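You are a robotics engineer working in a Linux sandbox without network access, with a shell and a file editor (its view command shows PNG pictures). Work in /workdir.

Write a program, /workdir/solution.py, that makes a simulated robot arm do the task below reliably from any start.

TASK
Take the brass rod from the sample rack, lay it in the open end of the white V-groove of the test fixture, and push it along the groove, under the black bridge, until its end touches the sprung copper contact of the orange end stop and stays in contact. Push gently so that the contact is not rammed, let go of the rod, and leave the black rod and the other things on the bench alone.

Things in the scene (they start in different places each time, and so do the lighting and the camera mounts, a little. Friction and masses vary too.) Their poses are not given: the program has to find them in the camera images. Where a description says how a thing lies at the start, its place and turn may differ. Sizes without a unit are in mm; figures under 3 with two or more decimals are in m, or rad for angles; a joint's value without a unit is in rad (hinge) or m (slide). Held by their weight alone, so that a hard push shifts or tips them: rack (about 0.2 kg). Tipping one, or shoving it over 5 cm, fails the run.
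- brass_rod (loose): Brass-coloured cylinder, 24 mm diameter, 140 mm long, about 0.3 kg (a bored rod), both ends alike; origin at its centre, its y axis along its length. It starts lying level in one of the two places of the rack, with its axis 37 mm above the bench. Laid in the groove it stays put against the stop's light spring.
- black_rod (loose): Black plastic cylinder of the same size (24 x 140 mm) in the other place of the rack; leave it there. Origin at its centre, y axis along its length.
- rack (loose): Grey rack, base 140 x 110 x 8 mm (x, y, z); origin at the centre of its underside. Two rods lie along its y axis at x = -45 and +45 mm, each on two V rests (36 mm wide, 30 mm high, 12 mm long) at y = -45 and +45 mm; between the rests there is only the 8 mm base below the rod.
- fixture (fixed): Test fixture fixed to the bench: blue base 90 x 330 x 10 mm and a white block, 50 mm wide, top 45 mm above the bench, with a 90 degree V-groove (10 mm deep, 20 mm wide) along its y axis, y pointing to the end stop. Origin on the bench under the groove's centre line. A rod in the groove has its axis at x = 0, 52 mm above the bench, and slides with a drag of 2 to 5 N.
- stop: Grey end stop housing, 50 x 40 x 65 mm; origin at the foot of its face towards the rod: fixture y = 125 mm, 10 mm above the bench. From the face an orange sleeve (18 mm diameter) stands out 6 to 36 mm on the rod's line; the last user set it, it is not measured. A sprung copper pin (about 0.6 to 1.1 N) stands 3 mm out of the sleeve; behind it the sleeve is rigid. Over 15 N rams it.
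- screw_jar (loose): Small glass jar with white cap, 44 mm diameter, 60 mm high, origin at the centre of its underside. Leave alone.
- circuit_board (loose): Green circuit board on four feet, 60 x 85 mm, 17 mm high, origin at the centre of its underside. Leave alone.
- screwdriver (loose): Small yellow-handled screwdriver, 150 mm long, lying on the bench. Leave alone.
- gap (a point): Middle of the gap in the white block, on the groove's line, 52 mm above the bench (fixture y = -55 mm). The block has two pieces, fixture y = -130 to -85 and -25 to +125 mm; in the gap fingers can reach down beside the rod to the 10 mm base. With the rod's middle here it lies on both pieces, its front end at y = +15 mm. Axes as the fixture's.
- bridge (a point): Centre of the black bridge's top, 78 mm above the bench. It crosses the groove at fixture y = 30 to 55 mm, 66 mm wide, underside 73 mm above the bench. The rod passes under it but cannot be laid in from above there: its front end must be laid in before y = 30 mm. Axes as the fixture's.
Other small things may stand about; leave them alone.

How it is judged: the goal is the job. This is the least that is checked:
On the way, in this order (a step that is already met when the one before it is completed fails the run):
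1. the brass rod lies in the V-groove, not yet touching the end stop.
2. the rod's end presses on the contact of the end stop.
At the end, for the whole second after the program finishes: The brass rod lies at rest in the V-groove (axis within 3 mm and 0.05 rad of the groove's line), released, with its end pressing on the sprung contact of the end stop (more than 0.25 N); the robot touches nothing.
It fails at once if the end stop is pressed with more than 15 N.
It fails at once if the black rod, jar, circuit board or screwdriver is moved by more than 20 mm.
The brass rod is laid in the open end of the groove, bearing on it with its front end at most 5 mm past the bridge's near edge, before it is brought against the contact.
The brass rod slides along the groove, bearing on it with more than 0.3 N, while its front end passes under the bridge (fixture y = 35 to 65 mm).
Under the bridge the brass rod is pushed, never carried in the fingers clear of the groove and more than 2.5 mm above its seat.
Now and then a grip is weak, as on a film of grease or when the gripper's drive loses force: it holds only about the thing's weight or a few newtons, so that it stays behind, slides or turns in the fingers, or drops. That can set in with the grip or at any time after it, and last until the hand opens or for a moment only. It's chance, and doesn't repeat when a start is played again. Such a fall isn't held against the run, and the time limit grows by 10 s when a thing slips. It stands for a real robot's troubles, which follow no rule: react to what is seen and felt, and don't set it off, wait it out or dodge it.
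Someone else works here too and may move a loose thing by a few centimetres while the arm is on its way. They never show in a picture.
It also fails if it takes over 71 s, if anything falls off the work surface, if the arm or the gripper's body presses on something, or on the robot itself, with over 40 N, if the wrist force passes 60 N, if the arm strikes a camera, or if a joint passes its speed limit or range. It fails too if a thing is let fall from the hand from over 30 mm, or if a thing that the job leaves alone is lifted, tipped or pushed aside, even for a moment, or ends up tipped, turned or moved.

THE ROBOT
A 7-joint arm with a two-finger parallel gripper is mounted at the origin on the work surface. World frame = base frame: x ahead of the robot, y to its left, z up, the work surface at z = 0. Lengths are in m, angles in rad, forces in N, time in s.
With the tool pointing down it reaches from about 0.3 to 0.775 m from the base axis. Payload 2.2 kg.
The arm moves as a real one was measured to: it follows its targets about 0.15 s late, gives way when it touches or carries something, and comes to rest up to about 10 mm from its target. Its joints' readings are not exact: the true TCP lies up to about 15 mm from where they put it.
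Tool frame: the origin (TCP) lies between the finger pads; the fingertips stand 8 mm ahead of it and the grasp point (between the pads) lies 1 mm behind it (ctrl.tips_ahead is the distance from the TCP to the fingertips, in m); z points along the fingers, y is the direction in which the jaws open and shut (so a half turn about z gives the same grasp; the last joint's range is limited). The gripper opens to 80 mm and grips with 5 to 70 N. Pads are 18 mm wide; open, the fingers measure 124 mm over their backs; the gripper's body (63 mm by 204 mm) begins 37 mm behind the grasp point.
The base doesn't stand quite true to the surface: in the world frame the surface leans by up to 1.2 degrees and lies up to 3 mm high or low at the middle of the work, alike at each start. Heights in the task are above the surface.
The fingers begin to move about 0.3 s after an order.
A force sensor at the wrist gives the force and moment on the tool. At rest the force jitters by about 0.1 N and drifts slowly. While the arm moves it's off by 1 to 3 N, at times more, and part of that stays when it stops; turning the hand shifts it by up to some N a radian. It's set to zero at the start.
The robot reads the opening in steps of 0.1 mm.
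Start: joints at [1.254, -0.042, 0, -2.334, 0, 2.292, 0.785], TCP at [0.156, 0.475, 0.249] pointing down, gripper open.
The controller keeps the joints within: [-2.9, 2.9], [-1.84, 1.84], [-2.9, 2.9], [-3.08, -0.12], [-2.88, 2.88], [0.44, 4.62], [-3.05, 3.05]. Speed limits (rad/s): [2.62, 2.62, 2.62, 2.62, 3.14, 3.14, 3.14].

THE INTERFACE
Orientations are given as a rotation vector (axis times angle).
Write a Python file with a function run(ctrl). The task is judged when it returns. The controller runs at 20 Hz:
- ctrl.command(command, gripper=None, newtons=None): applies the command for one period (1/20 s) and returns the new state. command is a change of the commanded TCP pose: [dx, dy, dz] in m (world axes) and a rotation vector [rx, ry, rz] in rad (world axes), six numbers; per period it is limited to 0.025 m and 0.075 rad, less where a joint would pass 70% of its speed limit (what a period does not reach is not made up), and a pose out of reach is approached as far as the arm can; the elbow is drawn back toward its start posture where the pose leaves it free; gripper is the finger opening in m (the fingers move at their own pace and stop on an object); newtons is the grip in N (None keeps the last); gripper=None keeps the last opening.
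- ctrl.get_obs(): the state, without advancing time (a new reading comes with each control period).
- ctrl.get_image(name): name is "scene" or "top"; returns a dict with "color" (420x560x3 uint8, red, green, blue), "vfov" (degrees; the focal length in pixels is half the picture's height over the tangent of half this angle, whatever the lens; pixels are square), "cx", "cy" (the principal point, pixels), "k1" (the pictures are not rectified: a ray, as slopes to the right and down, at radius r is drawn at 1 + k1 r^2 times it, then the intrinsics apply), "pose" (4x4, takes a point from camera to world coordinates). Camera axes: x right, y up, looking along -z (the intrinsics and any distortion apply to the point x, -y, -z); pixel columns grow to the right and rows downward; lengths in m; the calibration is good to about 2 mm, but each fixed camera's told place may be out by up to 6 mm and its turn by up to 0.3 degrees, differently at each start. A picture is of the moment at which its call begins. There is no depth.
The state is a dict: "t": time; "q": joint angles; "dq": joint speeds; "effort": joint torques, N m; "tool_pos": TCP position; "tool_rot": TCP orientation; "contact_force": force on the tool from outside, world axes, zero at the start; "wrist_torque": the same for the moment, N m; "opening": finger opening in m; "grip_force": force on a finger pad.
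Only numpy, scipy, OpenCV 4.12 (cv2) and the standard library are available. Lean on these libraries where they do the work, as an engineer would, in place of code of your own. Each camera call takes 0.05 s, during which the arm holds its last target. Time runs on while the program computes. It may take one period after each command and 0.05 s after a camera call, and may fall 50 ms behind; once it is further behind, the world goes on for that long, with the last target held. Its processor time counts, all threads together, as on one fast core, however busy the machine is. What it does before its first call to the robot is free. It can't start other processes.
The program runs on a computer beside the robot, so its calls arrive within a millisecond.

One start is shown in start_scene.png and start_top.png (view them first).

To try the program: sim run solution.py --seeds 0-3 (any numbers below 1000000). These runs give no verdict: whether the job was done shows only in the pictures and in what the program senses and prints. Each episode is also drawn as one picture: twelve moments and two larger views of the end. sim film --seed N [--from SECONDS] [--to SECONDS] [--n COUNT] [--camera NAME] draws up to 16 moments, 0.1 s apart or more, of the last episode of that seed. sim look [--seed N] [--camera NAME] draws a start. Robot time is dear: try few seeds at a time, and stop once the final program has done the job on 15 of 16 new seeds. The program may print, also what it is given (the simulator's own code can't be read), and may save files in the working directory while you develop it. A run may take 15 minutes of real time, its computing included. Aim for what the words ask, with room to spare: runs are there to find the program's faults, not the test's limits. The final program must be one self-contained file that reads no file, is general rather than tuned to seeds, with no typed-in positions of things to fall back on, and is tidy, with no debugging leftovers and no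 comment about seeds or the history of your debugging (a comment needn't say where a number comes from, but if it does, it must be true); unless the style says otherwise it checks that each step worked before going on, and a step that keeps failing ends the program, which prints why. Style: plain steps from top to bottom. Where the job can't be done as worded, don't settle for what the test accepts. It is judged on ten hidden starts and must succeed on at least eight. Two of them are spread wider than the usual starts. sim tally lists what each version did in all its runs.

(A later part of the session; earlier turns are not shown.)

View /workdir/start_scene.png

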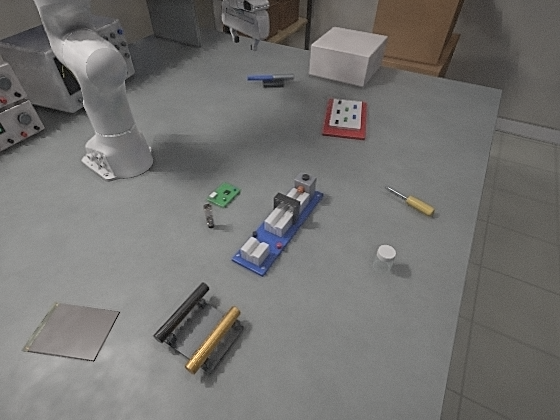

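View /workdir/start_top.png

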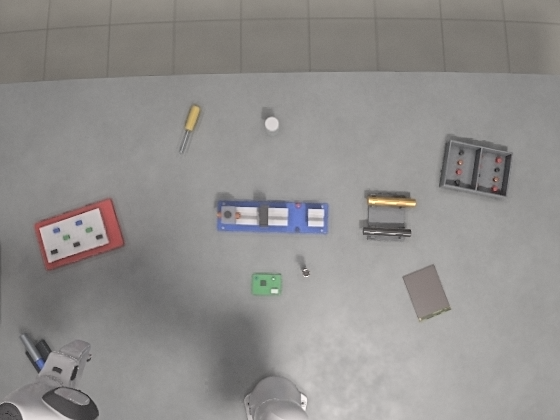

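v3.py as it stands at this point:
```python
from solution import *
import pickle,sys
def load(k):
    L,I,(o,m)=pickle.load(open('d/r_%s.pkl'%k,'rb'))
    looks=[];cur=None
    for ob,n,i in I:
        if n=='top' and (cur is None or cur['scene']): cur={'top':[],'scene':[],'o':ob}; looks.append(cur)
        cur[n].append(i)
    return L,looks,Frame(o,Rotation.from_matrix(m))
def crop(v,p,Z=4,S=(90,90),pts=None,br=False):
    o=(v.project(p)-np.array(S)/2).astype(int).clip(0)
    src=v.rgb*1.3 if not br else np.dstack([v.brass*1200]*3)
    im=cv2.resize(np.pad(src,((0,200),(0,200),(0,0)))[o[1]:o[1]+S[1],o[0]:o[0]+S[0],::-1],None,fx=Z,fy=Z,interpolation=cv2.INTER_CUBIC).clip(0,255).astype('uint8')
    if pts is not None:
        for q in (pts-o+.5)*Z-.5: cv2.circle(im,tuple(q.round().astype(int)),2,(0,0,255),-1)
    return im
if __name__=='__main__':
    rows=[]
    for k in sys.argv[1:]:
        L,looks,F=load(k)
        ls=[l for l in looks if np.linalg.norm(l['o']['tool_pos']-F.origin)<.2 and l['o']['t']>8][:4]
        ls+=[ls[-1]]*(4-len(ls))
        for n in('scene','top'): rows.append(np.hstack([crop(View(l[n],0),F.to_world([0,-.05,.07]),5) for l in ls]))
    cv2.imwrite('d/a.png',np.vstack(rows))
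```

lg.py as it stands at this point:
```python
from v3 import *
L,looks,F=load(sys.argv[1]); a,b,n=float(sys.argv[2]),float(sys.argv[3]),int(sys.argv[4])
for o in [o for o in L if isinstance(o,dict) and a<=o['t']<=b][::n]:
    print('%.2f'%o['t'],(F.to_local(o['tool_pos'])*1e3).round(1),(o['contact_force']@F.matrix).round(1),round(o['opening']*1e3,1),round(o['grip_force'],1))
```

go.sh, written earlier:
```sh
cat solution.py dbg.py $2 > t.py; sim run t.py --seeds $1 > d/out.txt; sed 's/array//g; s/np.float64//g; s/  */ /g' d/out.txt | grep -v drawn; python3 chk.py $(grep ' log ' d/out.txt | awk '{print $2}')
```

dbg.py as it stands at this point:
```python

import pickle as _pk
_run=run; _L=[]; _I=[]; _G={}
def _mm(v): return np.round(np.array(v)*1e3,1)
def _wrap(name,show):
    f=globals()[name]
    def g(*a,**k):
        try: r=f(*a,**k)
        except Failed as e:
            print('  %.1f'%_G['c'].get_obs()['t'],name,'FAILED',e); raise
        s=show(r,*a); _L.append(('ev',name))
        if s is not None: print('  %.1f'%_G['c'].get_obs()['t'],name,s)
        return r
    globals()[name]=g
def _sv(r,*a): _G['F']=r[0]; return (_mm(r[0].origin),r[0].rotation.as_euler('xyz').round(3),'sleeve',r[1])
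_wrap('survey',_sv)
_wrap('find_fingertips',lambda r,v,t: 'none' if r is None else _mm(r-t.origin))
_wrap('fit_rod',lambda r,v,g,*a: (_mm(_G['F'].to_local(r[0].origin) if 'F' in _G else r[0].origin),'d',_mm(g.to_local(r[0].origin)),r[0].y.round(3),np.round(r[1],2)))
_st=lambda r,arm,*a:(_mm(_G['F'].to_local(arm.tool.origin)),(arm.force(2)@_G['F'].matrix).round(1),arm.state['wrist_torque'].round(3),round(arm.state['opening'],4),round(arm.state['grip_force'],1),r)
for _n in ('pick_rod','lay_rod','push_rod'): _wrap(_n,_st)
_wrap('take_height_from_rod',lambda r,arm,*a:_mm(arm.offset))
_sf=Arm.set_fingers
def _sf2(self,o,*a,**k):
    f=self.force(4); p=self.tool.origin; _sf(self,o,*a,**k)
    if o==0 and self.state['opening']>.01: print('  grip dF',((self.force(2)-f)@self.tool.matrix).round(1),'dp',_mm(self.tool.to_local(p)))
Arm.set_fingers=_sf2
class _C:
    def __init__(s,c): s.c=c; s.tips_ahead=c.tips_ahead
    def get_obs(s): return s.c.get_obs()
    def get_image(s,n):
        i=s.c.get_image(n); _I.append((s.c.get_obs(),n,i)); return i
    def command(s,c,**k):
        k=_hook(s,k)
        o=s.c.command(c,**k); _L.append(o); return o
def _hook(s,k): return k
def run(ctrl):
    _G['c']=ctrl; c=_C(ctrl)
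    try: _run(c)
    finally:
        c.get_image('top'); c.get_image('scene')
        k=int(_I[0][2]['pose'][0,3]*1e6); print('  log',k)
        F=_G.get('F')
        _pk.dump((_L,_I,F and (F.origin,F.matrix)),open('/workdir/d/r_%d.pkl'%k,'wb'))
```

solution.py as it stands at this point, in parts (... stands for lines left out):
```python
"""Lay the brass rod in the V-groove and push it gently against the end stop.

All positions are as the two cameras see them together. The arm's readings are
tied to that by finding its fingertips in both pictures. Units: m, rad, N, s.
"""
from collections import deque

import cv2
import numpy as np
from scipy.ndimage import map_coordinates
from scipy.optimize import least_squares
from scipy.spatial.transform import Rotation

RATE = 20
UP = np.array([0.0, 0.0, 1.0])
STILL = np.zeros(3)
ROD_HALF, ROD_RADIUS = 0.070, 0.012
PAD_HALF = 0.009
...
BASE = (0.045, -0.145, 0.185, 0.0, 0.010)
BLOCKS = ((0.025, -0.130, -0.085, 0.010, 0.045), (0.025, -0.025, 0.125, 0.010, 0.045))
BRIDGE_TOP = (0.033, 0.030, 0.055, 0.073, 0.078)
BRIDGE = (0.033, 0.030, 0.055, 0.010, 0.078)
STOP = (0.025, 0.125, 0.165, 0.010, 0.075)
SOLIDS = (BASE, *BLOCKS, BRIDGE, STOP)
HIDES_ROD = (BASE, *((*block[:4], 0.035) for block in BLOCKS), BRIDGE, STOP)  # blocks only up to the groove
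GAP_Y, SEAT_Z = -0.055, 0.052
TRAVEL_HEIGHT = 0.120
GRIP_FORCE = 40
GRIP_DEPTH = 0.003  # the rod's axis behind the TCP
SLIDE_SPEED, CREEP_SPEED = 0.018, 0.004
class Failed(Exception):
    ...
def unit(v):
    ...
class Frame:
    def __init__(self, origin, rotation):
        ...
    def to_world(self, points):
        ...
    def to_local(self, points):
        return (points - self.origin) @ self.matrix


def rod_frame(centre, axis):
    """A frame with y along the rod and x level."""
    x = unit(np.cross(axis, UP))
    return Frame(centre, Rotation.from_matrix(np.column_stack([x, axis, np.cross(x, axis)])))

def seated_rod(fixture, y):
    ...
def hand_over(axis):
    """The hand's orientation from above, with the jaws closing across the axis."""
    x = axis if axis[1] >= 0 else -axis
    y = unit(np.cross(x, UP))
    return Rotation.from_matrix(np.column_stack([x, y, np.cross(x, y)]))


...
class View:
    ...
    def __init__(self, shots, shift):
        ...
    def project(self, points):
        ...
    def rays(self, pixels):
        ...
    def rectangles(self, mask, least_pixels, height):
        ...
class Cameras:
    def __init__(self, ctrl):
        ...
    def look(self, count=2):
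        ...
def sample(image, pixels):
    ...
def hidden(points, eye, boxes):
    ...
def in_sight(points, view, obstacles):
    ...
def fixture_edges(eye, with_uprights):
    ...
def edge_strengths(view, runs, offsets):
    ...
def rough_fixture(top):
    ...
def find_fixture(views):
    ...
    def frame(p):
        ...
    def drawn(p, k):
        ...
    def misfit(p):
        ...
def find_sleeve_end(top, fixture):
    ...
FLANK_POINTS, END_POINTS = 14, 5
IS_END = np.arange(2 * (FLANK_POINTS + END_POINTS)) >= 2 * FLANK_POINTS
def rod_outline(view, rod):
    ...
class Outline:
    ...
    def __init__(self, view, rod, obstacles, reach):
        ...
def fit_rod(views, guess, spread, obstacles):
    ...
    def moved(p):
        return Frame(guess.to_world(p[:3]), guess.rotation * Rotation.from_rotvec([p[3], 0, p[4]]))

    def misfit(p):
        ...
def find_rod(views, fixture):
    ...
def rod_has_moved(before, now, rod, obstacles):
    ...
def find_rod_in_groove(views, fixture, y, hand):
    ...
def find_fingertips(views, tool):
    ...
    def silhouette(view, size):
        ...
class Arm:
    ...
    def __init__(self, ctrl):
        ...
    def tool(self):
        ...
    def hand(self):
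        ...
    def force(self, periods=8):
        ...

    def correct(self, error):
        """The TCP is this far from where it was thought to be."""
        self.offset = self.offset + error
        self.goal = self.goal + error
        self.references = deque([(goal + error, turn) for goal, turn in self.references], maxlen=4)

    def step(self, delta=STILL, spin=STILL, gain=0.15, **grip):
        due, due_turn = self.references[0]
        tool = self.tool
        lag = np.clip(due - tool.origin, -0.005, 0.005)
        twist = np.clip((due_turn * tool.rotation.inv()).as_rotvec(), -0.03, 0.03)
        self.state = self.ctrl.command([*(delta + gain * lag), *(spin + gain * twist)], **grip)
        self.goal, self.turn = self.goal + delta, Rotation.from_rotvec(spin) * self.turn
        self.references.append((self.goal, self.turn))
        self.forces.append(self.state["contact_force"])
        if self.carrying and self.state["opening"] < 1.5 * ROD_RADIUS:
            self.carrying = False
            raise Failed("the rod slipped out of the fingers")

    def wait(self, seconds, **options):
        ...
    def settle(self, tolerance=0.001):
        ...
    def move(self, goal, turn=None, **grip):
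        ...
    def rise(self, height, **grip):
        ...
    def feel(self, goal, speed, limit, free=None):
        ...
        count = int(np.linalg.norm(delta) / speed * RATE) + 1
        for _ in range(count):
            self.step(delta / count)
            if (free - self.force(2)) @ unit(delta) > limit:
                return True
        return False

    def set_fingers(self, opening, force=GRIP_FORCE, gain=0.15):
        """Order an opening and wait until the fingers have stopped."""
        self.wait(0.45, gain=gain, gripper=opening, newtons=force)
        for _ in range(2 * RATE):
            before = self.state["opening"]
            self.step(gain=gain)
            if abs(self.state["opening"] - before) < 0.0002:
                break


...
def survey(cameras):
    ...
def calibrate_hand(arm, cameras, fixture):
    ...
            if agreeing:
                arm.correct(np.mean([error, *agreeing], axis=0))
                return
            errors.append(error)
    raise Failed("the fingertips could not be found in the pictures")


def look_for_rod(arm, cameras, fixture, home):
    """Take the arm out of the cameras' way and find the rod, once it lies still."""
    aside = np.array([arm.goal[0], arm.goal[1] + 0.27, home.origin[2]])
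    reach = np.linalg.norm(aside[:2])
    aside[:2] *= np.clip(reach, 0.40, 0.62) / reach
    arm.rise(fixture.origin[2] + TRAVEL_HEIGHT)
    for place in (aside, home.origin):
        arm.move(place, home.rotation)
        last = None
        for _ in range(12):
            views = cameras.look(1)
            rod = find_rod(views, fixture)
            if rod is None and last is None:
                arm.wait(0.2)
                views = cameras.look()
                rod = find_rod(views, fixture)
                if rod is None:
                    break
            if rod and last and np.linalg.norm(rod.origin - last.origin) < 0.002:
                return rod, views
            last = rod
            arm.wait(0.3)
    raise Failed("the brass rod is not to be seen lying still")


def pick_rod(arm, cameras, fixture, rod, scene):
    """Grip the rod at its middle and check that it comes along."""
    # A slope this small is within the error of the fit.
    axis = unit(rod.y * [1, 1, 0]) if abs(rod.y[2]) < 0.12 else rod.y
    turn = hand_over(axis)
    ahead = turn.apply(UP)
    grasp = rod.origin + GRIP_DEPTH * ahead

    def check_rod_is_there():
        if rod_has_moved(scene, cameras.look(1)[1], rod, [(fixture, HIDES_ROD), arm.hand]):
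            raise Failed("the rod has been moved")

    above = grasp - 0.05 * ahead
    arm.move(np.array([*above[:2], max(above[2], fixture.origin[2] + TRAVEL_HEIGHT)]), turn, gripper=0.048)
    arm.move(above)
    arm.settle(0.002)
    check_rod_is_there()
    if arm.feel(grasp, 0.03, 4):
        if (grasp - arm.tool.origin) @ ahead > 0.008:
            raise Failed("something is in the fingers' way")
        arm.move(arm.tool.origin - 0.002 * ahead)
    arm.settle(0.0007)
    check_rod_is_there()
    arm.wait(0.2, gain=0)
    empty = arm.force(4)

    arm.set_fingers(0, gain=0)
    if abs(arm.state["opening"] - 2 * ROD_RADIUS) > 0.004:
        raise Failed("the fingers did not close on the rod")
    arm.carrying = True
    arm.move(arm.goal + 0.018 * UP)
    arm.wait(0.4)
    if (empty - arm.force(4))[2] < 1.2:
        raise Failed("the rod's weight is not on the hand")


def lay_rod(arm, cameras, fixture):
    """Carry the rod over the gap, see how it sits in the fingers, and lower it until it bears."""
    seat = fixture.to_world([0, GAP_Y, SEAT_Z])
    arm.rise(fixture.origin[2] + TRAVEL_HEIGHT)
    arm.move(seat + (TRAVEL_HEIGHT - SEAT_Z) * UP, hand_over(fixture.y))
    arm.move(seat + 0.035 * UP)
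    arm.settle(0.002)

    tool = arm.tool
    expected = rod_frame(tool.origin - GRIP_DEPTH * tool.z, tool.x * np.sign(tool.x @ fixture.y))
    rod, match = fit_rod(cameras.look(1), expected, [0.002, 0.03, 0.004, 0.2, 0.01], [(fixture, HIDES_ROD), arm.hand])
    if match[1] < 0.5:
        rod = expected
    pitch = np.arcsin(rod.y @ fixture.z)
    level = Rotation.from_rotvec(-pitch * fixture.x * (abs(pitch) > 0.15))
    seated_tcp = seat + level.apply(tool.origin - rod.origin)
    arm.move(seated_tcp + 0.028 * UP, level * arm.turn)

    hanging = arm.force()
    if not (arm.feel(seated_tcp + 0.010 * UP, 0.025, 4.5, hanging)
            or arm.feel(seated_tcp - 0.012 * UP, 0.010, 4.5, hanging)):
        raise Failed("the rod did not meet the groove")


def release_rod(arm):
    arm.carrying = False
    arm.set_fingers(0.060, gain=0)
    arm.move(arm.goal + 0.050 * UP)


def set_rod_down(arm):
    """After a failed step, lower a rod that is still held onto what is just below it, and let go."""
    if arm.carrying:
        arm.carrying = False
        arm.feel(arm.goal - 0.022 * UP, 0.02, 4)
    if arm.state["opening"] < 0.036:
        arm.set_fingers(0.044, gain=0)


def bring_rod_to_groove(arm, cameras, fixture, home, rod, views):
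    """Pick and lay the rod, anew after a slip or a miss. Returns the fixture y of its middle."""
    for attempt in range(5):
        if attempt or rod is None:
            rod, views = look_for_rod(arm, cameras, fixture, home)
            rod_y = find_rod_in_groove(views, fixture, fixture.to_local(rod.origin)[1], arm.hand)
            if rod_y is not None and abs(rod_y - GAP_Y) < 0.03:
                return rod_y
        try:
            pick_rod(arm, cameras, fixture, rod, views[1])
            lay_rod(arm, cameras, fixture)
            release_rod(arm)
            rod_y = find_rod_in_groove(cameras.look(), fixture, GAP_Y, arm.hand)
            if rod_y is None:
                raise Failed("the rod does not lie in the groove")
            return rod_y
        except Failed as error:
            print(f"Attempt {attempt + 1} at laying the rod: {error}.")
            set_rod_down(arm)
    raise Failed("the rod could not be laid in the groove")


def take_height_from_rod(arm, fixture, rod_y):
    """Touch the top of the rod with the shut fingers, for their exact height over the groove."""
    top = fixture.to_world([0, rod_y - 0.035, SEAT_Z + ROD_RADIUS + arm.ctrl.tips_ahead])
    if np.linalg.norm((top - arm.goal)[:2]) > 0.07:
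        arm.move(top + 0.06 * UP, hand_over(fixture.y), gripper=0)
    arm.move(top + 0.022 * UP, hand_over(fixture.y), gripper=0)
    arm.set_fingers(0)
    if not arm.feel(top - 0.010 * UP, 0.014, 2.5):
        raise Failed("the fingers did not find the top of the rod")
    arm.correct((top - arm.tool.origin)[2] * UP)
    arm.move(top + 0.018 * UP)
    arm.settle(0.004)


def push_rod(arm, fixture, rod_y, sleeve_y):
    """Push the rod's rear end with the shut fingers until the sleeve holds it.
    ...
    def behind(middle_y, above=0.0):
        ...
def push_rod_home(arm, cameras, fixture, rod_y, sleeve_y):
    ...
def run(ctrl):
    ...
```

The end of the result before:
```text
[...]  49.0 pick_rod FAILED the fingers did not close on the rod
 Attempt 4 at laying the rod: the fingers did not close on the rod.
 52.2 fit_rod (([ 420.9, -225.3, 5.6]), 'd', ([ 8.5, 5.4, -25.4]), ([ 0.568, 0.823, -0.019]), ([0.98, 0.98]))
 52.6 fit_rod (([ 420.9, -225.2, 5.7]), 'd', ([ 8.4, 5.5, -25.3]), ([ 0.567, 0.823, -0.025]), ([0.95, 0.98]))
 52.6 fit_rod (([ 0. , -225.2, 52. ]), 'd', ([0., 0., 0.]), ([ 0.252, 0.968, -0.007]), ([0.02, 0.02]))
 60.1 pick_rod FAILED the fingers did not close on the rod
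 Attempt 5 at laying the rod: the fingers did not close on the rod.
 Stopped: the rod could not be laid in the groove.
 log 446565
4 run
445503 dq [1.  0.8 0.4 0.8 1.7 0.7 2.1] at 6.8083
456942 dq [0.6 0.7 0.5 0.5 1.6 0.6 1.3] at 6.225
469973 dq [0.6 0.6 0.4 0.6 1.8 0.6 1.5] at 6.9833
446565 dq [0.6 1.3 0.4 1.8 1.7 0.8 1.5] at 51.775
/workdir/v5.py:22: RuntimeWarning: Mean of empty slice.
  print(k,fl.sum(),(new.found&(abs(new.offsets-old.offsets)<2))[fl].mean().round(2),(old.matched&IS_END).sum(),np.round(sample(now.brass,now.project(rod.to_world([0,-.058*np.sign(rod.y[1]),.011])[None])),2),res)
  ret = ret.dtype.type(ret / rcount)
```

```bash
cd /workdir; sim film --seed 1 --from 14.5 --to 22 --n 12; sim film --seed 4 --from 13.4 --to 27 --n 12; sim tally | tail -20
```

```text
picture: /workdir/pics/part_0_1.png
picture: /workdir/pics/part_1_4.png
version 1, cap.py: 4 runs, on seeds 0-3; peak wrist force 0 N, highest fall 0 mm, largest shift of a thing to be left alone 0 mm
version 2, t.py: 3 runs, on seeds 0-2; peak wrist force 1 N, highest fall 0 mm, largest shift of a thing to be left alone 0 mm
version 3, t.py: 3 runs, on seeds 0-2; peak wrist force 10 N, highest fall 0 mm, largest shift of a thing to be left alone 0 mm
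version 4, t.py: 2 runs, on seeds 0-1; peak wrist force 7 N, highest fall 1 mm, largest shift of a thing to be left alone 3 mm
version 5, t.py: 6 runs, on seeds 1-6; peak wrist force 7 N, highest fall 0 mm, largest shift of a thing to be left alone 4 mm
version 6, t.py: 4 runs, on seeds 1-4; peak wrist force 33 N, highest fall 55 mm, largest shift of a thing to be left alone 4 mm
The program as it stands hasn't run.
```

View /workdir/pics/part_0_1.png

View /workdir/pics/part_1_4.png

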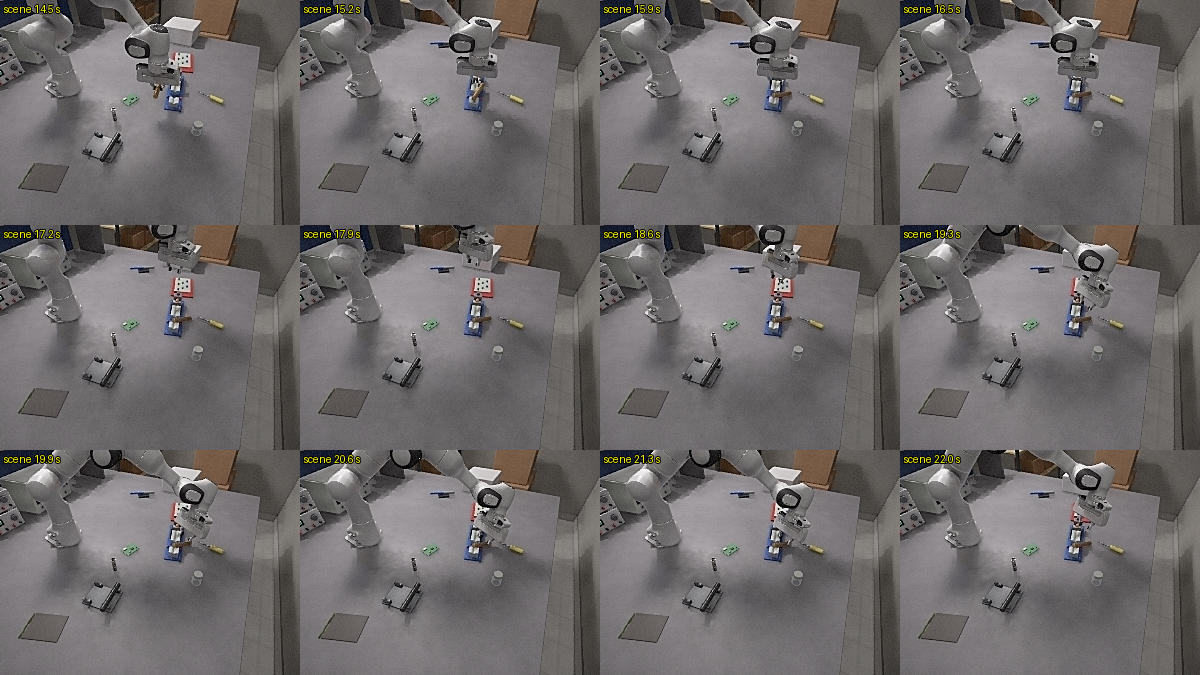

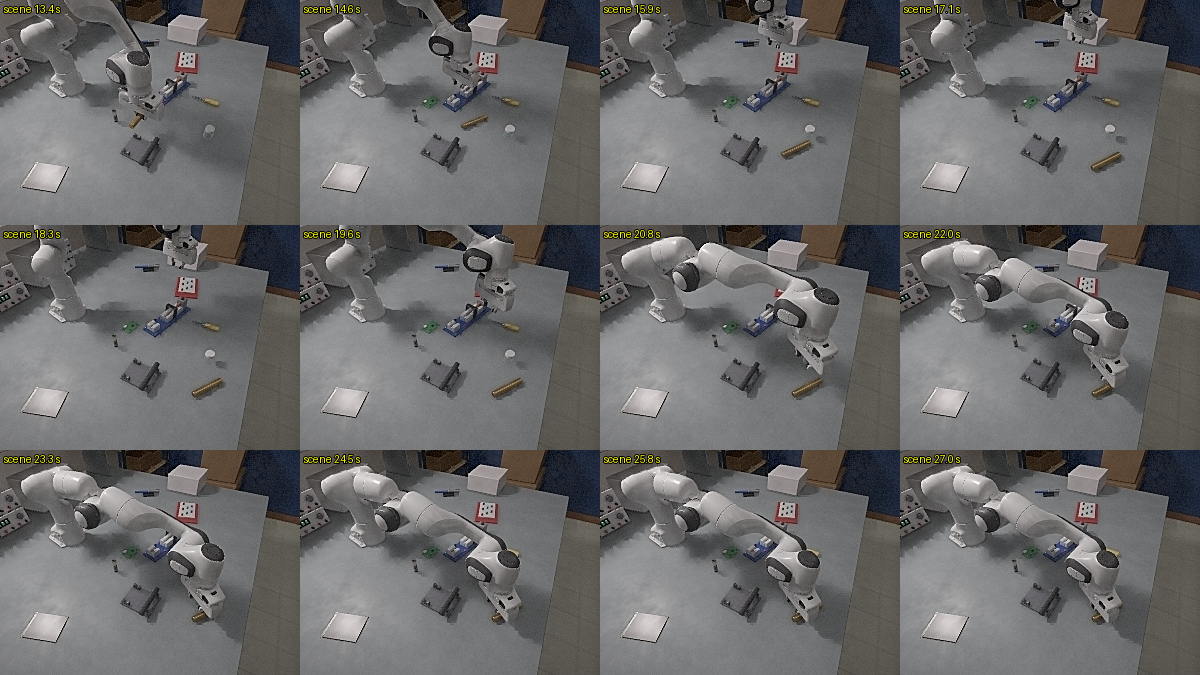

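```bash
cd /workdir; cat > v6.py <<'E'
from v3 import *
import glob
for f in (['d/r_%s.pkl'%k for k in sys.argv[1:]] or glob.glob('d/r_*')):
    k=f[4:-4]; L,looks,F=load(k)
    F,sh=find_fixture([View(looks[0][n],0) for n in('top','scene')])
    mk=lambda l:[View(l[n],s) for n,s in zip(('top','scene'),sh)]
    def arm(l,off):
        class C:
            def get_obs(s): return l['o']
        a=Arm(C()); a.offset=off; return a
    offs=[]
    for l in looks[1:3]:
        a=arm(l,np.zeros(3)); p=find_fingertips(mk(l),a.tool)
        if p is not None: offs.append(p-a.tool.origin)
    off=np.mean(offs,0)
    v0=mk(looks[0]); v1=mk(looks[-1]); rod=find_rod(v0,F)
    if rod.y[1]<0: rod=rod_frame(rod.origin,-rod.y)
    def prof(v,side,y):
        xs=np.arange(-.022,.022,.0002); P=np.array([[[side*.09+x,yy,0] for yy in np.linspace(y-.008,y+.008,9)] for x in xs])
        return sample(np.log(v.rgb.mean(2)),v.project(rod.to_world(P))).mean(1)
    side=min((-1,1),key=lambda s:prof(v0[0],s,0)[70:150].mean())
    out=[]
    for y in(-.025,.025):
        a,b=np.gradient(prof(v0[0],side,y)),np.gradient(prof(v1[0],side,y))
        out.append(round((np.correlate(b,a,'full').argmax()-len(a)+1)*.2,1))
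    ob=[o for o in L if isinstance(o,dict)]; i=[j for j,o in enumerate(ob) if o['grip_force']>20][0]
    print(k,'black shift',out,'tcp-rod at grip',(rod.to_local(ob[i-4]['tool_pos']+off)*1e3).round(1),'rod at',rod.origin.round(2),[(round(o['opening']*1e3,1),round(o['contact_force']@rod.x,1)) for o in ob[i-3:i+2]])
E
python3 v6.py
```

```text
469973 black shift [np.float64(2.8), np.float64(3.0)] tcp-rod at grip [ 1.  -0.5 -3.4] rod at [ 0.5  -0.23  0.04] [(37.2, np.float64(-0.0)), (32.2, np.float64(-0.1)), (27.3, np.float64(-1.6)), (23.2, np.float64(-0.9)), (23.2, np.float64(-0.4))]
462970 black shift [np.float64(2.6), np.float64(3.0)] tcp-rod at grip [ 1.5 -0.3 -1.6] rod at [ 0.57 -0.25  0.05] [(37.2, np.float64(-0.3)), (32.2, np.float64(-0.3)), (27.3, np.float64(-1.4)), (23.2, np.float64(-0.8)), (23.2, np.float64(-0.8))]
482611 black shift [np.float64(3.6), np.float64(4.2)] tcp-rod at grip [ 1.1 -0.5 -3.5] rod at [ 0.57 -0.29  0.04] [(37.2, np.float64(-0.4)), (32.2, np.float64(-0.6)), (27.3, np.float64(-2.9)), (23.2, np.float64(0.6)), (23.2, np.float64(-0.4))]
455440 black shift [np.float64(1.4), np.float64(1.8)] tcp-rod at grip [ 1.4  0.1 -4.5] rod at [ 0.35 -0.26  0.03] [(37.2, np.float64(0.4)), (32.2, np.float64(0.2)), (27.3, np.float64(-4.0)), (23.3, np.float64(-0.5)), (23.2, np.float64(-0.6))]
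456942 black shift [np.float64(3.0), np.float64(3.0)] tcp-rod at grip [ 1.2 -0.4 -3.6] rod at [ 0.59 -0.22  0.05] [(37.2, np.float64(0.1)), (32.2, np.float64(0.2)), (27.3, np.float64(-0.1)), (23.2, np.float64(0.5)), (23.2, np.float64(0.1))]
445503 black shift [np.float64(0.0), np.float64(0.2)] tcp-rod at grip [ 0.8 -1.2 -3.7] rod at [ 0.38 -0.26  0.03] [(37.2, np.float64(0.4)), (32.2, np.float64(0.2)), (27.3, np.float64(0.5)), (23.3, np.float64(-0.1)), (23.2, np.float64(-0.2))]
446565 black shift [np.float64(2.8), np.float64(2.8)] tcp-rod at grip [ 1.  -0.2 -3.4] rod at [ 0.53 -0.18  0.04] [(37.2, np.float64(-0.1)), (32.2, np.float64(-0.1)), (27.3, np.float64(-5.1)), (23.2, np.float64(-0.2)), (23.2, np.float64(-1.0))]
/workdir/v6.py:20: RuntimeWarning: divide by zero encountered in log
  return sample(np.log(v.rgb.mean(2)),v.project(rod.to_world(P))).mean(1)
```

```bash
cd /workdir; python3 lg.py 446565 11.1 11.8 1; python3 - <<'E'
s=open('solution.py').read()
def rep(a,b):
    global s
    assert s.count(a)==1,(a,s.count(a)); s=s.replace(a,b)
def between(a,b,new):
    global s
    s=s[:s.index(a)]+new+s[s.index(b):]
rep("""        return (points - self.origin) @ self.matrix
""","""        return (points - self.origin) @ self.matrix

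    def __mul__(self, other):
        return Frame(self.to_world(other.origin), self.rotation * other.rotation)

    def inverse(self):
        return Frame(self.to_local(STILL), self.rotation.inv())
""")
rep("    x = axis if axis[1] >= 0 else -axis\n","    x = axis if axis @ [0.3, 1, 0] >= 0 else -axis  # the way round that suits the last joint\n")
rep("""        return Frame(guess.to_world(p[:3]), guess.rotation * Rotation.from_rotvec([p[3], 0, p[4]]))""",
"""        return guess * Frame(p[:3], Rotation.from_rotvec([p[3], 0, p[4]]))""")
rep("""    def step(self, delta=STILL, spin=STILL, gain=0.15, **grip):
        due, due_turn = self.references[0]
        tool = self.tool
        lag = np.clip(due - tool.origin, -0.005, 0.005)
""","""    def step(self, delta=STILL, spin=STILL, gain=0.15, slack=STILL, **grip):
        \"\"\"One period. Along the slack direction the arm's lag is left uncorrected.\"\"\"
        due, due_turn = self.references[0]
        tool = self.tool
        lag = due - tool.origin
        lag = np.clip(lag - (lag @ slack) * slack, -0.005, 0.005)
""")
rep("""    def set_fingers(self""","""    def inch(self, direction, arrived, farthest):
        \"\"\"Go at a slow, even pace until arrived() or the farthest distance, and stay there.\"\"\"
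        start = self.tool.origin
        for _ in range(3 * RATE):
            if arrived() or (self.tool.origin - start) @ direction > farthest:
                break
            self.step(direction * 0.009 / RATE, slack=direction)
        self.goal = self.tool.origin
        self.references.extend([(self.goal, self.turn)] * 4)
        return arrived()

    def set_fingers(self""")
between("def look_for_rod","def release_rod",'''def look_for_rod(arm, cameras, fixture, home):
    """Take the arm out of the cameras' way and find the rod, once it lies still."""
    aside = np.array([arm.goal[0], arm.goal[1] + 0.27, home.origin[2]])
    reach = np.linalg.norm(aside[:2])
    aside[:2] *= np.clip(reach, 0.40, 0.62) / reach
    arm.rise(fixture.origin[2] + TRAVEL_HEIGHT)
    for place in (aside, home.origin):
        arm.move(place, home.rotation)
        last = None
        for count in range(15):
            views = cameras.look(1)
            rod = find_rod(views, fixture)
            if rod and last and np.linalg.norm(rod.origin - last.origin) < 0.002:
                return rod, views
            if count and not rod and not last:
                break
            last = rod
            arm.wait(0.3)
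    raise Failed("the brass rod is not to be seen lying still")


def hand_clearance(tool, opening, fixture):
    """How far the open fingers and the gripper's body stay from the fixture's tall parts and the bench."""
    def block(xs, ys, zs):
        return tool.to_world(np.stack(np.meshgrid(xs, ys, zs), -1).reshape(-1, 3))

    sides = opening / 2 + np.array([0, 0.014])
    fingers = block([-0.009, 0, 0.009], [*sides, *-sides], [0.008, -0.005, -0.02])
    body = block(np.linspace(-0.036, 0.036, 5), np.linspace(-0.106, 0.106, 17), [-0.034, -0.06, -0.09])
    points = fixture.to_local(np.vstack([fingers, body]))
    gaps = [points[len(fingers):, 2].min() - BASE[4]]
    for w, y0, y1, z0, z1 in (*BLOCKS, BRIDGE, STOP):
        gaps.append(np.maximum([-w, y0, z0] - points, points - [w, y1, z1]).max(1).min())
    return min(gaps)


def choose_grip(square, fixture, blocked):
    """The TCP relative to a square grip at the rod's middle, and the opening to come in with.

    A rod that has fallen beside the fixture may need the hand leant or shifted along it.
    Tool frames in which the hand was blocked before are left out.
    """
    best_cost, best = np.inf, None
    for shift, lean, opening in product((0, -0.02, 0.02), (0, -0.2, 0.2, -0.4, 0.4), (0.048, 0.038)):
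        grip = Frame([shift, 0, GRIP_DEPTH], Rotation.from_euler("y", lean))
        tool = square * grip
        tried = any(np.linalg.norm(tool.origin - other.origin) < 0.01 for other in blocked)
        too_close = max(0.004 - hand_clearance(tool, opening, fixture), 0)
        cost = 200 * too_close + tried + 15 * abs(shift) + abs(lean) + 0.5 * (1 + tool.z[2]) - 10 * opening
        if cost < best_cost:
            best_cost, best = cost, (grip, opening)
    return best


def centre_jaws(arm):
    """Touch the rod lightly with one pad and step back, so that closing does not drag the rack."""
    arm.set_fingers(0.035)
    start, across = arm.goal, arm.tool.y * np.sign(arm.tool.y @ arm.goal)
    if arm.inch(across, lambda: arm.state["grip_force"] > 0.1, 0.012):
        start = arm.tool.origin - (arm.state["opening"] / 2 - ROD_RADIUS) * across
    # The arm coasts for about a millimetre.
    arm.inch(-across, lambda: (arm.tool.origin - start) @ across < 0.001, 0.015)


def pick_rod(arm, cameras, fixture, rod, scene, blocked):
    """Grip the rod and check that it comes along. Returns the grip."""
    def check_rod_is_there():
        if rod_has_moved(scene, cameras.look(1)[1], rod, [(fixture, HIDES_ROD), arm.hand]):
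            raise Failed("the rod has been moved")

    level = abs(rod.y[2]) < 0.12  # within the error of the fit
    square = Frame(rod.origin, hand_over(unit(rod.y * [1, 1, 0]) if level else rod.y))
    grip, opening = choose_grip(square, fixture, blocked)
    grasp = square * grip

    above = grasp.origin - 0.05 * grasp.z
    arm.move(np.array([*above[:2], max(above[2], fixture.origin[2] + TRAVEL_HEIGHT)]), grasp.rotation,
             gripper=opening)
    arm.move(above)
    arm.settle(0.002)
    check_rod_is_there()
    if arm.feel(grasp.origin, 0.03, 4):
        short = (grasp.origin - arm.tool.origin) @ grasp.z
        arm.move(arm.tool.origin - 0.001 * grasp.z)
        if short > 0.009:
            blocked.append(grasp)
            raise Failed("something is in the hand's way")
    arm.settle(0.0015)
    check_rod_is_there()
    height = rod.origin[2] - fixture.origin[2]
    if level and height > 0.025 and abs(fixture.to_local(rod.origin)[1]) > 0.2:
        centre_jaws(arm)
    arm.wait(0.2, gain=0)
    empty = arm.force(3)

    arm.set_fingers(0, gain=0)
    if abs(arm.state["opening"] - 2 * ROD_RADIUS) > 0.004:
        blocked.append(grasp)
        raise Failed("the fingers did not close on the rod")
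    arm.carrying = True
    arm.move(arm.goal + 0.018 * UP)
    arm.wait(0.4)
    if (empty - arm.force(4))[2] < 1.2:
        raise Failed("the rod's weight is not on the hand")
    return grip


def lay_rod(arm, cameras, fixture, grip):
    """Carry the rod over the gap, see how it sits in the fingers, and lower it until it bears."""
    seat = fixture.to_world([0, GAP_Y, SEAT_Z])
    seated = Frame(seat, hand_over(fixture.y)) * grip
    arm.rise(fixture.origin[2] + TRAVEL_HEIGHT)
    arm.move(seated.origin + (TRAVEL_HEIGHT - SEAT_Z) * UP, seated.rotation)
    arm.move(seated.origin + 0.035 * UP)
    arm.settle(0.002)

    held = arm.tool * grip.inverse()
    expected = rod_frame(held.origin, held.x * np.sign(held.x @ fixture.y))
    rod, match = fit_rod(cameras.look(1), expected, [0.002, 0.03, 0.004, 0.2, 0.01], [(fixture, HIDES_ROD), arm.hand])
    if match[1] <= 0.5:
        rod = expected
    pitch = np.arcsin(rod.y @ fixture.z)
    level = Rotation.from_rotvec(-pitch * fixture.x * (abs(pitch) > 0.15))
    seated_tcp = seat + level.apply(arm.tool.origin - rod.origin)
    arm.move(seated_tcp + 0.028 * UP, level * arm.turn)

    hanging = arm.force()
    if not (arm.feel(seated_tcp + 0.010 * UP, 0.025, 4.5, hanging)
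            or arm.feel(seated_tcp - 0.012 * UP, 0.010, 4.5, hanging)):
        raise Failed("the rod did not meet the groove")


''')
rep("""    for attempt in range(5):""","""    blocked = []
    for attempt in range(5):""")
rep("""        try:
            pick_rod(arm, cameras, fixture, rod, views[1])
            lay_rod(arm, cameras, fixture)
""","""        if not 0.27 < np.linalg.norm(rod.origin[:2]) < 0.80:
            raise Failed("the rod lies out of reach")
        try:
            grip = pick_rod(arm, cameras, fixture, rod, views[1], blocked)
            lay_rod(arm, cameras, fixture, grip)
""")
rep("from collections import deque\n","from collections import deque\nfrom itertools import product\n")
open('solution.py','w').write(s)
E
sed -i "s/round(arm.state\['grip_force'\],1),r)/round(arm.state['grip_force'],1),(r.origin,r.rotation.as_rotvec()) if isinstance(r,Frame) else r)/" dbg.py
sh go.sh 20-22; python3 v6.py $(grep ' log ' d/out.txt | awk '{print $2}') 2>/dev/null| sed 's/np.float64//g';  sh go.sh 1 drop.py
```

```text
11.12 [ 116.1 -365.5   30.5] [ 0.1 -0.1 -0. ] 48.0 0.0
11.18 [ 116.1 -365.5   30.5] [ 0.1 -0.   0.1] 48.0 0.0
11.22 [ 116.1 -365.5   30.5] [-0.1 -0.1  0.1] 45.8 0.0
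11.28 [ 116.1 -365.5   30.4] [-0.1 -0.1  0.2] 41.8 0.0
11.32 [ 116.1 -365.5   30.5] [-0.  -0.1  0. ] 37.2 0.0
11.38 [ 116.1 -365.5   30.5] [-0.1  0.   0.1] 32.2 0.0
11.43 [ 116.1 -365.5   30.4] [-5.3 -0.1  0.8] 27.3 1.3
11.47 [ 116.1 -365.7   30.4] [-0.3  0.3 -0.3] 23.2 40.1
11.53 [ 116.1 -365.7   30.4] [-1.  -0.   0.3] 23.2 40.0
11.57 [ 116.1 -365.7   30.4] [-1.1 -0.1  0.5] 23.2 40.0
11.62 [ 116.1 -365.7   30.4] [-1.  -0.1  0.7] 23.2 40.0
11.68 [ 116.1 -365.7   30.4] [-1.3 -0.2  0.7] 23.2 40.0
11.72 [ 116.2 -365.7   30.4] [-1.4  0.  -1.4] 23.2 40.0
11.78 [ 116.6 -365.7   30.7] [-1.  -0.1 -3.7] 23.2 40.0
seed 20: ran (41.97 s, 0.12 s of it while the program computed)
 peaks (forces smoothed over 0.04 s; joint_speed as a share of its limit): {'wrist_N': 6.34, 'joint_speed': 0.7}
 printed:
 0.4 fit_rod (([ 458.2, -384.6, 40.1]), 'd', ([1.1, 5.5, 9.6]), ([-0.374, 0.926, -0.058]), ([0.98, 0.98]))
 0.4 survey (([585. , 141.8, -4.6]), ([-0.016, -0.012, 0.012]), 'sleeve', (0.11500000000000003))
 4.1 find_fingertips [-4.6 0. -8.4]
 6.2 find_fingertips [-4.2 -0.3 -7.3]
 grip dF [-0.6 0.2 -0.4] dp [-0. -0. -0.]
 15.0 pick_rod (([-132.4, -530. , 48.7]), ([-0.5, -0.1, -2.9]), ([-0.061, 0.057, 0.003]), 0.0232, 40.0, (([0. , 0. , 0.003]), ([0., 0., 0.])))
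 19.2 fit_rod (([ 1.8, -54.5, 85.7]), 'd', ([-1.1, 1. , 0.2]), ([-0.006, 1. , -0.024]), ([0.89, 0.94]))
 21.6 lay_rod (([ 0.8, -56.2, 49.5]), ([-2.7, -0.7, 2.4]), ([0.029, 0.595, 0.134]), 0.0232, 40.0, None)
 23.2 fit_rod (([ -0.1, -54.7, 51.4]), 'd', ([-0.1, 0.3, -0.6]), ([-0.013, 1. , -0.012]), ([0.89, 0.88]))
 27.0 take_height_from_rod [-4.4 -0.1 -7.6]
 40.4 push_rod (([ 8.5, -48. , 115.9]), ([0.2, 0.5, 0.7]), ([-0.023, -0.009, 0.002]), 0.0004, 0.0, (np.True_, (0.04446767199056444)))
 40.6 fit_rod (([-0.3, 56.2, 51.1]), 'd', ([-0.3, 11.7, -0.9]), ([-0.007, 1. , -0.01 ]), ([0.83, 0.88]))
 Done: the rod lies in the groove against the stop.
 log 477888
seed 21: ran (41.26 s, 0.11 s of it while the program computed)
 peaks (forces smoothed over 0.04 s; joint_speed as a share of its limit): {'wrist_N': 6.26, 'joint_speed': 0.5}
 printed:
 0.4 fit_rod (([ 645.4, -250.5, 37.6]), 'd', ([0.8, 1.3, 1.6]), ([0.249, 0.968, 0.035]), ([0.98, 0.95]))
 0.4 survey (([541. , 41.5, 1. ]), ([-0.002, 0.003, -0.248]), 'sleeve', (0.11100000000000003))
 4.2 find_fingertips [-4.1 7.2 -4.2]
 5.3 find_fingertips [-3.8 6.1 -4.3]
 grip dF [-0.3 0.9 0.7] dp [-0.1 0.6 0.1]
 15.9 pick_rod (([ 171.8, -257.4, 54.2]), ([ 0.2, 0.2, -2.9]), ([-0.056, 0.003, 0.006]), 0.0232, 39.8, (([0. , 0. , 0.003]), ([0., 0., 0.])))
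 18.7 fit_rod (([ -1.5, -56. , 89.5]), 'd', ([-0.4, -1.7, 1. ]), ([ 0.249, 0.968, -0.036]), ([0.5 , 0.94]))
 21.1 lay_rod (([ 0. , -53.5, 47.5]), ([-2.9, -1. , 1.8]), ([0.051, 0.659, 0.012]), 0.0232, 39.8, None)
 22.7 fit_rod (([ -1.1, -56.8, 52.2]), 'd', ([-1.1, -1.8, 0.2]), ([ 0.245, 0.97 , -0.002]), ([0.5 , 0.96]))
 26.7 take_height_from_rod [-3.9 6.7 -3.4]
 39.7 push_rod (([ 7.4, -50.9, 115.4]), ([ 1.6, -1. , 1.6]), ([-0.033, -0.012, 0.005]), 0.0004, 0.0, (np.True_, (0.03996135992939179)))
 39.9 fit_rod (([ 0.2, 44.2, 52. ]), 'd', ([ 0.2, 4.3, -0. ]), ([ 0.244, 0.97 , -0.002]), ([0.68, 0.89]))
 Done: the rod lies in the groove against the stop.
 log 477324
seed 22: ran (43.53 s, 0.12 s of it while the program computed)
 peaks (forces smoothed over 0.04 s; joint_speed as a share of its limit): {'wrist_N': 8.02, 'joint_speed': 0.6}
 printed:
 0.4 fit_rod (([ 465.9, -354.2, 42.8]), 'd', ([3.4, 5.3, 7.3]), ([-0.274, 0.962, -0.016]), ([0.8 , 0.88]))
 0.4 survey (([6.271e+02, 1.270e+02, 4.000e-01]), ([-0.017, -0.008, 0.084]), 'sleeve', (0.11200000000000003))
 4.4 find_fingertips [-5.8 1.8 -5.6]
 6.4 find_fingertips [-5.9 1.8 -4.4]
 grip dF [ 0.2 1.1 -0.5] dp [ 0.1 0.1 -0. ]
 15.6 pick_rod (([-201.8, -469.9, 46.5]), ([-0.5, -0.1, -3. ]), ([-0.056, 0.047, -0.001]), 0.0232, 40.0, (([0. , 0. , 0.003]), ([0., 0., 0.])))
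 18.9 fit_rod (([ 0.2, -55.7, 85.9]), 'd', ([-0.5, -1.3, -0.1]), ([-0.081, 0.997, -0.02 ]), ([0.89, 0.82]))
 21.5 lay_rod (([ 1.8, -54. , 48.2]), ([-0.2, -0.6, 2.6]), ([-0.072, 0.144, 0.127]), 0.0232, 40.0, None)
 23.1 fit_rod (([ 0.4, -56.3, 51.9]), 'd', ([ 0.4, -1.3, -0.1]), ([-0.089, 0.996, -0.016]), ([0.89, 0.96]))
 27.3 take_height_from_rod [-5.9 1.8 -3.2]
 41.9 push_rod (([ 11.2, -50.1, 117.7]), ([-0.3, -0.7, 1.8]), ([-0.01 , 0.011, 0.023]), 0.0004, 0.0, (np.True_, (0.04431839037678392)))
 42.1 fit_rod (([ 0., 58., 52.]), 'd', ([ 0. , 13.7, 0. ]), ([-0.083, 0.996, -0.017]), ([0.17, 0.86]))
 Done: the rod lies in the groove against the stop.
 log 449964
3 run
477888 dq [1.3 0.5 0.8 0.4 1.7 0.7 2.2] at 7.1667
477324 dq [0.6 0.6 0.5 1.  1.6 0.5 1.1] at 6.2583
449964 dq [1.2 0.5 0.7 0.4 1.5 0.5 1.9] at 7.425
477888 black shift [(0.0), (0.0)] tcp-rod at grip [-3.5 -0.8 -5. ] rod at [ 0.46 -0.38  0.04] [(32.9, (-0.5)), (28.8, (-0.3)), (24.2, (1.3)), (23.2, (-0.0)), (23.2, (-0.5))]
477324 black shift [(-2.0), (-1.4)] tcp-rod at grip [-3.   0.1 -0.8] rod at [ 0.65 -0.25  0.04] [(32.9, (0.1)), (28.8, (0.2)), (24.2, (0.6)), (23.3, (1.0)), (23.3, (1.1))]
449964 black shift [(-0.6), (-0.6)] tcp-rod at grip [-3.9 -0.2 -5.2] rod at [ 0.47 -0.35  0.04] [(32.9, (-0.2)), (28.8, (-0.4)), (24.2, (3.6)), (23.2, (0.8)), (23.2, (0.6))]
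seed 1: ran (40.02 s, 0.17 s of it while the program computed)
 peaks (forces smoothed over 0.04 s; joint_speed as a share of its limit): {'wrist_N': 6.2, 'joint_speed': 0.66}
 printed:
 0.4 fit_rod (([ 380.5, -261.7, 26.2]), 'd', ([-1.1, -0.2, 5. ]), ([-0.107, 0.994, 0.002]), ([0.98, 0.98]))
 0.4 survey (([576.3, 247.6, -13.8]), ([ 0. , -0.007, 0.273]), 'sleeve', (0.10300000000000002))
 4.0 find_fingertips [ -7.4 13.3 -19.6]
 5.7 find_fingertips [ -7.6 13.3 -19.5]
 grip dF [ 0.1 0.1 -0.8] dp [-0.2 -0.1 -0.1]
 15.1 pick_rod (([-323.5, -439.1, 55.3]), ([ 0.3, -0.1, -2.7]), ([-0.086, 0.008, 0.014]), 0.0232, 40.0, (([0. , 0. , 0.003]), ([0., 0., 0.])))
 DROP -0.07 17.2083
 17.8 lay_rod FAILED the rod slipped out of the fingers
 Attempt 1 at laying the rod: the rod slipped out of the fingers.
 20.2 fit_rod (([ -0.3, -40.1, 47.5]), 'd', ([-1.4, -3.5, 12.5]), ([-0.276, 0.959, 0.056]), ([0.97, 0.97]))
 20.6 fit_rod (([ -0.8, -39.1, 50.2]), 'd', ([-3.1, -2.9, 15.2]), ([-0.277, 0.961, 0.01 ]), ([0.97, 0.97]))
 21.0 fit_rod (([ -0.5, -39.4, 49.9]), 'd', ([-1.6, -2.8, 14.9]), ([-0.276, 0.961, 0.003]), ([0.94, 0.97]))
 21.0 fit_rod (([ -0.7, -39.8, 51.9]), 'd', ([-0.7, -0.4, -0.1]), ([-0.274, 0.962, 0.006]), ([0.98, 0.98]))
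 26.1 take_height_from_rod [ -7.5 13.3 -17.9]
 38.4 push_rod (([ 13.6, -58.4, 115.5]), ([0.7, 0.7, 1.9]), ([-0.058, 0.012, -0.014]), 0.0004, 0.0, (np.True_, (0.03326152399188565)))
 38.6 fit_rod (([-0.2, 40.6, 52. ]), 'd', ([-0.2, 7.4, 0. ]), ([-0.269, 0.963, 0. ]), ([0.5 , 0.91]))
 Done: the rod lies in the groove against the stop.
 log 445503
1 run
445503 dq [1.  0.5 0.4 0.7 1.7 0.7 2.1] at 6.8083
```

```bash
cd /workdir; python3 lg.py 477324 10.5 15 2; python3 - <<'E'
from v3 import *
L,looks,F=load('449964')
F,sh=find_fixture([View(looks[0][n],0) for n in('top','scene')])
vs=[View(looks[0][n],s) for n,s in zip(('top','scene'),sh)]
rod=find_rod(vs,F)
cv2.imwrite('d/a.png',np.vstack([np.hstack([crop(v,rod.origin,5,(112,90),v.project(rod_outline(v,rod)[0]),b) for v in vs]) for b in (0,1)]+[np.hstack([v.rgb[...,::-1] for v in vs]).astype('uint8')]))
E
```

View /workdir/d/a.png

```text
10.51 [ 178.3 -262.9   45.8] [-0.1 -0.7 -0.3] 48.0 0.0
10.61 [ 178.6 -263.    42.4] [0.1 0.4 0. ] 48.0 0.0
10.71 [ 178.7 -263.    39.2] [-0.  -0.1  0.1] 48.0 0.0
10.81 [ 179.  -263.    37.1] [-0.   0.   0.2] 48.0 0.0
11.01 [ 179.9 -263.1   37.5] [-0.3  0.1  0.2] 48.0 0.0
11.11 [ 180.  -263.1   37.6] [-0.1 -0.   0.3] 48.0 0.0
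11.21 [ 180.  -263.1   37.6] [-0.2  0.   0.1] 48.0 0.0
11.31 [ 180.  -263.2   37.5] [-0.   0.   0.1] 41.8 0.0
11.41 [ 180.  -263.2   37.6] [-0.   0.1  0.2] 35.9 0.0
11.51 [ 180.  -263.2   37.5] [-0.1  0.1  0.2] 35.1 0.0
11.61 [ 180.  -263.2   37.5] [-0.   0.1  0.1] 35.0 0.0
11.71 [ 180.  -263.1   37.5] [-0.1 -0.   0.1] 35.0 0.0
11.81 [ 180.  -263.    37.5] [0.3 0.1 0.3] 35.0 0.0
11.91 [ 180.1 -262.9   37.5] [-0.2  0.1  0. ] 35.0 0.0
12.01 [ 180.5 -262.8   37.9] [-0.2  0.2  0.3] 35.0 0.0
12.11 [ 181.2 -262.9   38.6] [0.  0.  0.4] 35.0 0.0
12.21 [ 182.  -263.    39.3] [-0.1  0.1  0.2] 35.0 0.0
12.31 [ 182.5 -263.    39.4] [-1.4  0.2  1.3] 35.0 0.8
12.41 [ 182.7 -263.    39.4] [-1.4  0.4  1. ] 35.0 0.8
12.51 [ 182.6 -263.    39.4] [-1.5  0.4  1.5] 35.0 0.8
12.61 [ 182.6 -263.1   39.4] [-1.4  0.3  1.4] 35.0 0.8
12.71 [ 182.6 -263.    39.4] [-1.5  0.5  1.3] 35.0 0.8
12.81 [ 182.6 -263.1   39.4] [-1.3  0.5  1.5] 35.0 0.7
12.91 [ 182.6 -263.1   39.3] [-0.8  0.2  0.9] 35.0 0.5
13.01 [ 182.4 -263.2   38.9] [-0.2  0.3  0.1] 35.0 0.0
13.11 [ 182.1 -263.5   38.3] [-0.1  0.2  0.4] 35.0 0.0
13.21 [ 182.1 -263.6   38.2] [ 0.1 -0.   0.2] 35.0 0.0
13.31 [ 182.1 -263.5   38.2] [ 0.  0. -0.] 35.0 0.0
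13.41 [ 181.9 -263.3   38. ] [-0.   0.3  0.2] 35.0 0.0
13.51 [ 181.6 -263.2   37.7] [ 0.1  0.1 -0.2] 35.0 0.0
13.61 [ 181.2 -263.1   37.4] [ 0.2 -0.2  0.1] 35.0 0.0
13.71 [ 181.  -263.1   37.1] [ 0.2 -0.3  0.1] 35.0 0.0
13.81 [ 180.8 -263.2   36.9] [ 0.2  0.2 -0.1] 35.0 0.0
13.91 [ 180.6 -263.2   36.7] [0.3 0.  0.2] 35.0 0.0
14.01 [ 180.4 -263.2   36.6] [ 0.3 -0.   0.1] 35.0 0.0
14.11 [ 180.2 -263.2   36.5] [ 0.4 -0.1  0.1] 35.0 0.0
14.21 [ 179.8 -263.2   36.9] [0.6 0.1 0.1] 35.0 0.0
14.31 [ 179.2 -263.1   37.9] [-0.3 -0.1  0.3] 35.0 0.0
14.41 [ 178.3 -263.    38.9] [-0.  -0.  -0.1] 35.0 0.0
14.51 [ 177.2 -263.    39.7] [0.4 0.5 0.3] 35.0 0.0
14.61 [ 176.1 -262.9   40.1] [ 0.1  0.4 -0.2] 35.0 0.0
14.71 [ 175.5 -262.9   40.2] [ 0.2 -0.  -0. ] 35.0 0.0
14.81 [ 175.3 -262.9   40.2] [-0.  -0.1  0.1] 35.0 0.0
14.91 [ 175.3 -262.9   40.2] [-0.   0.   0.2] 35.0 0.0
```

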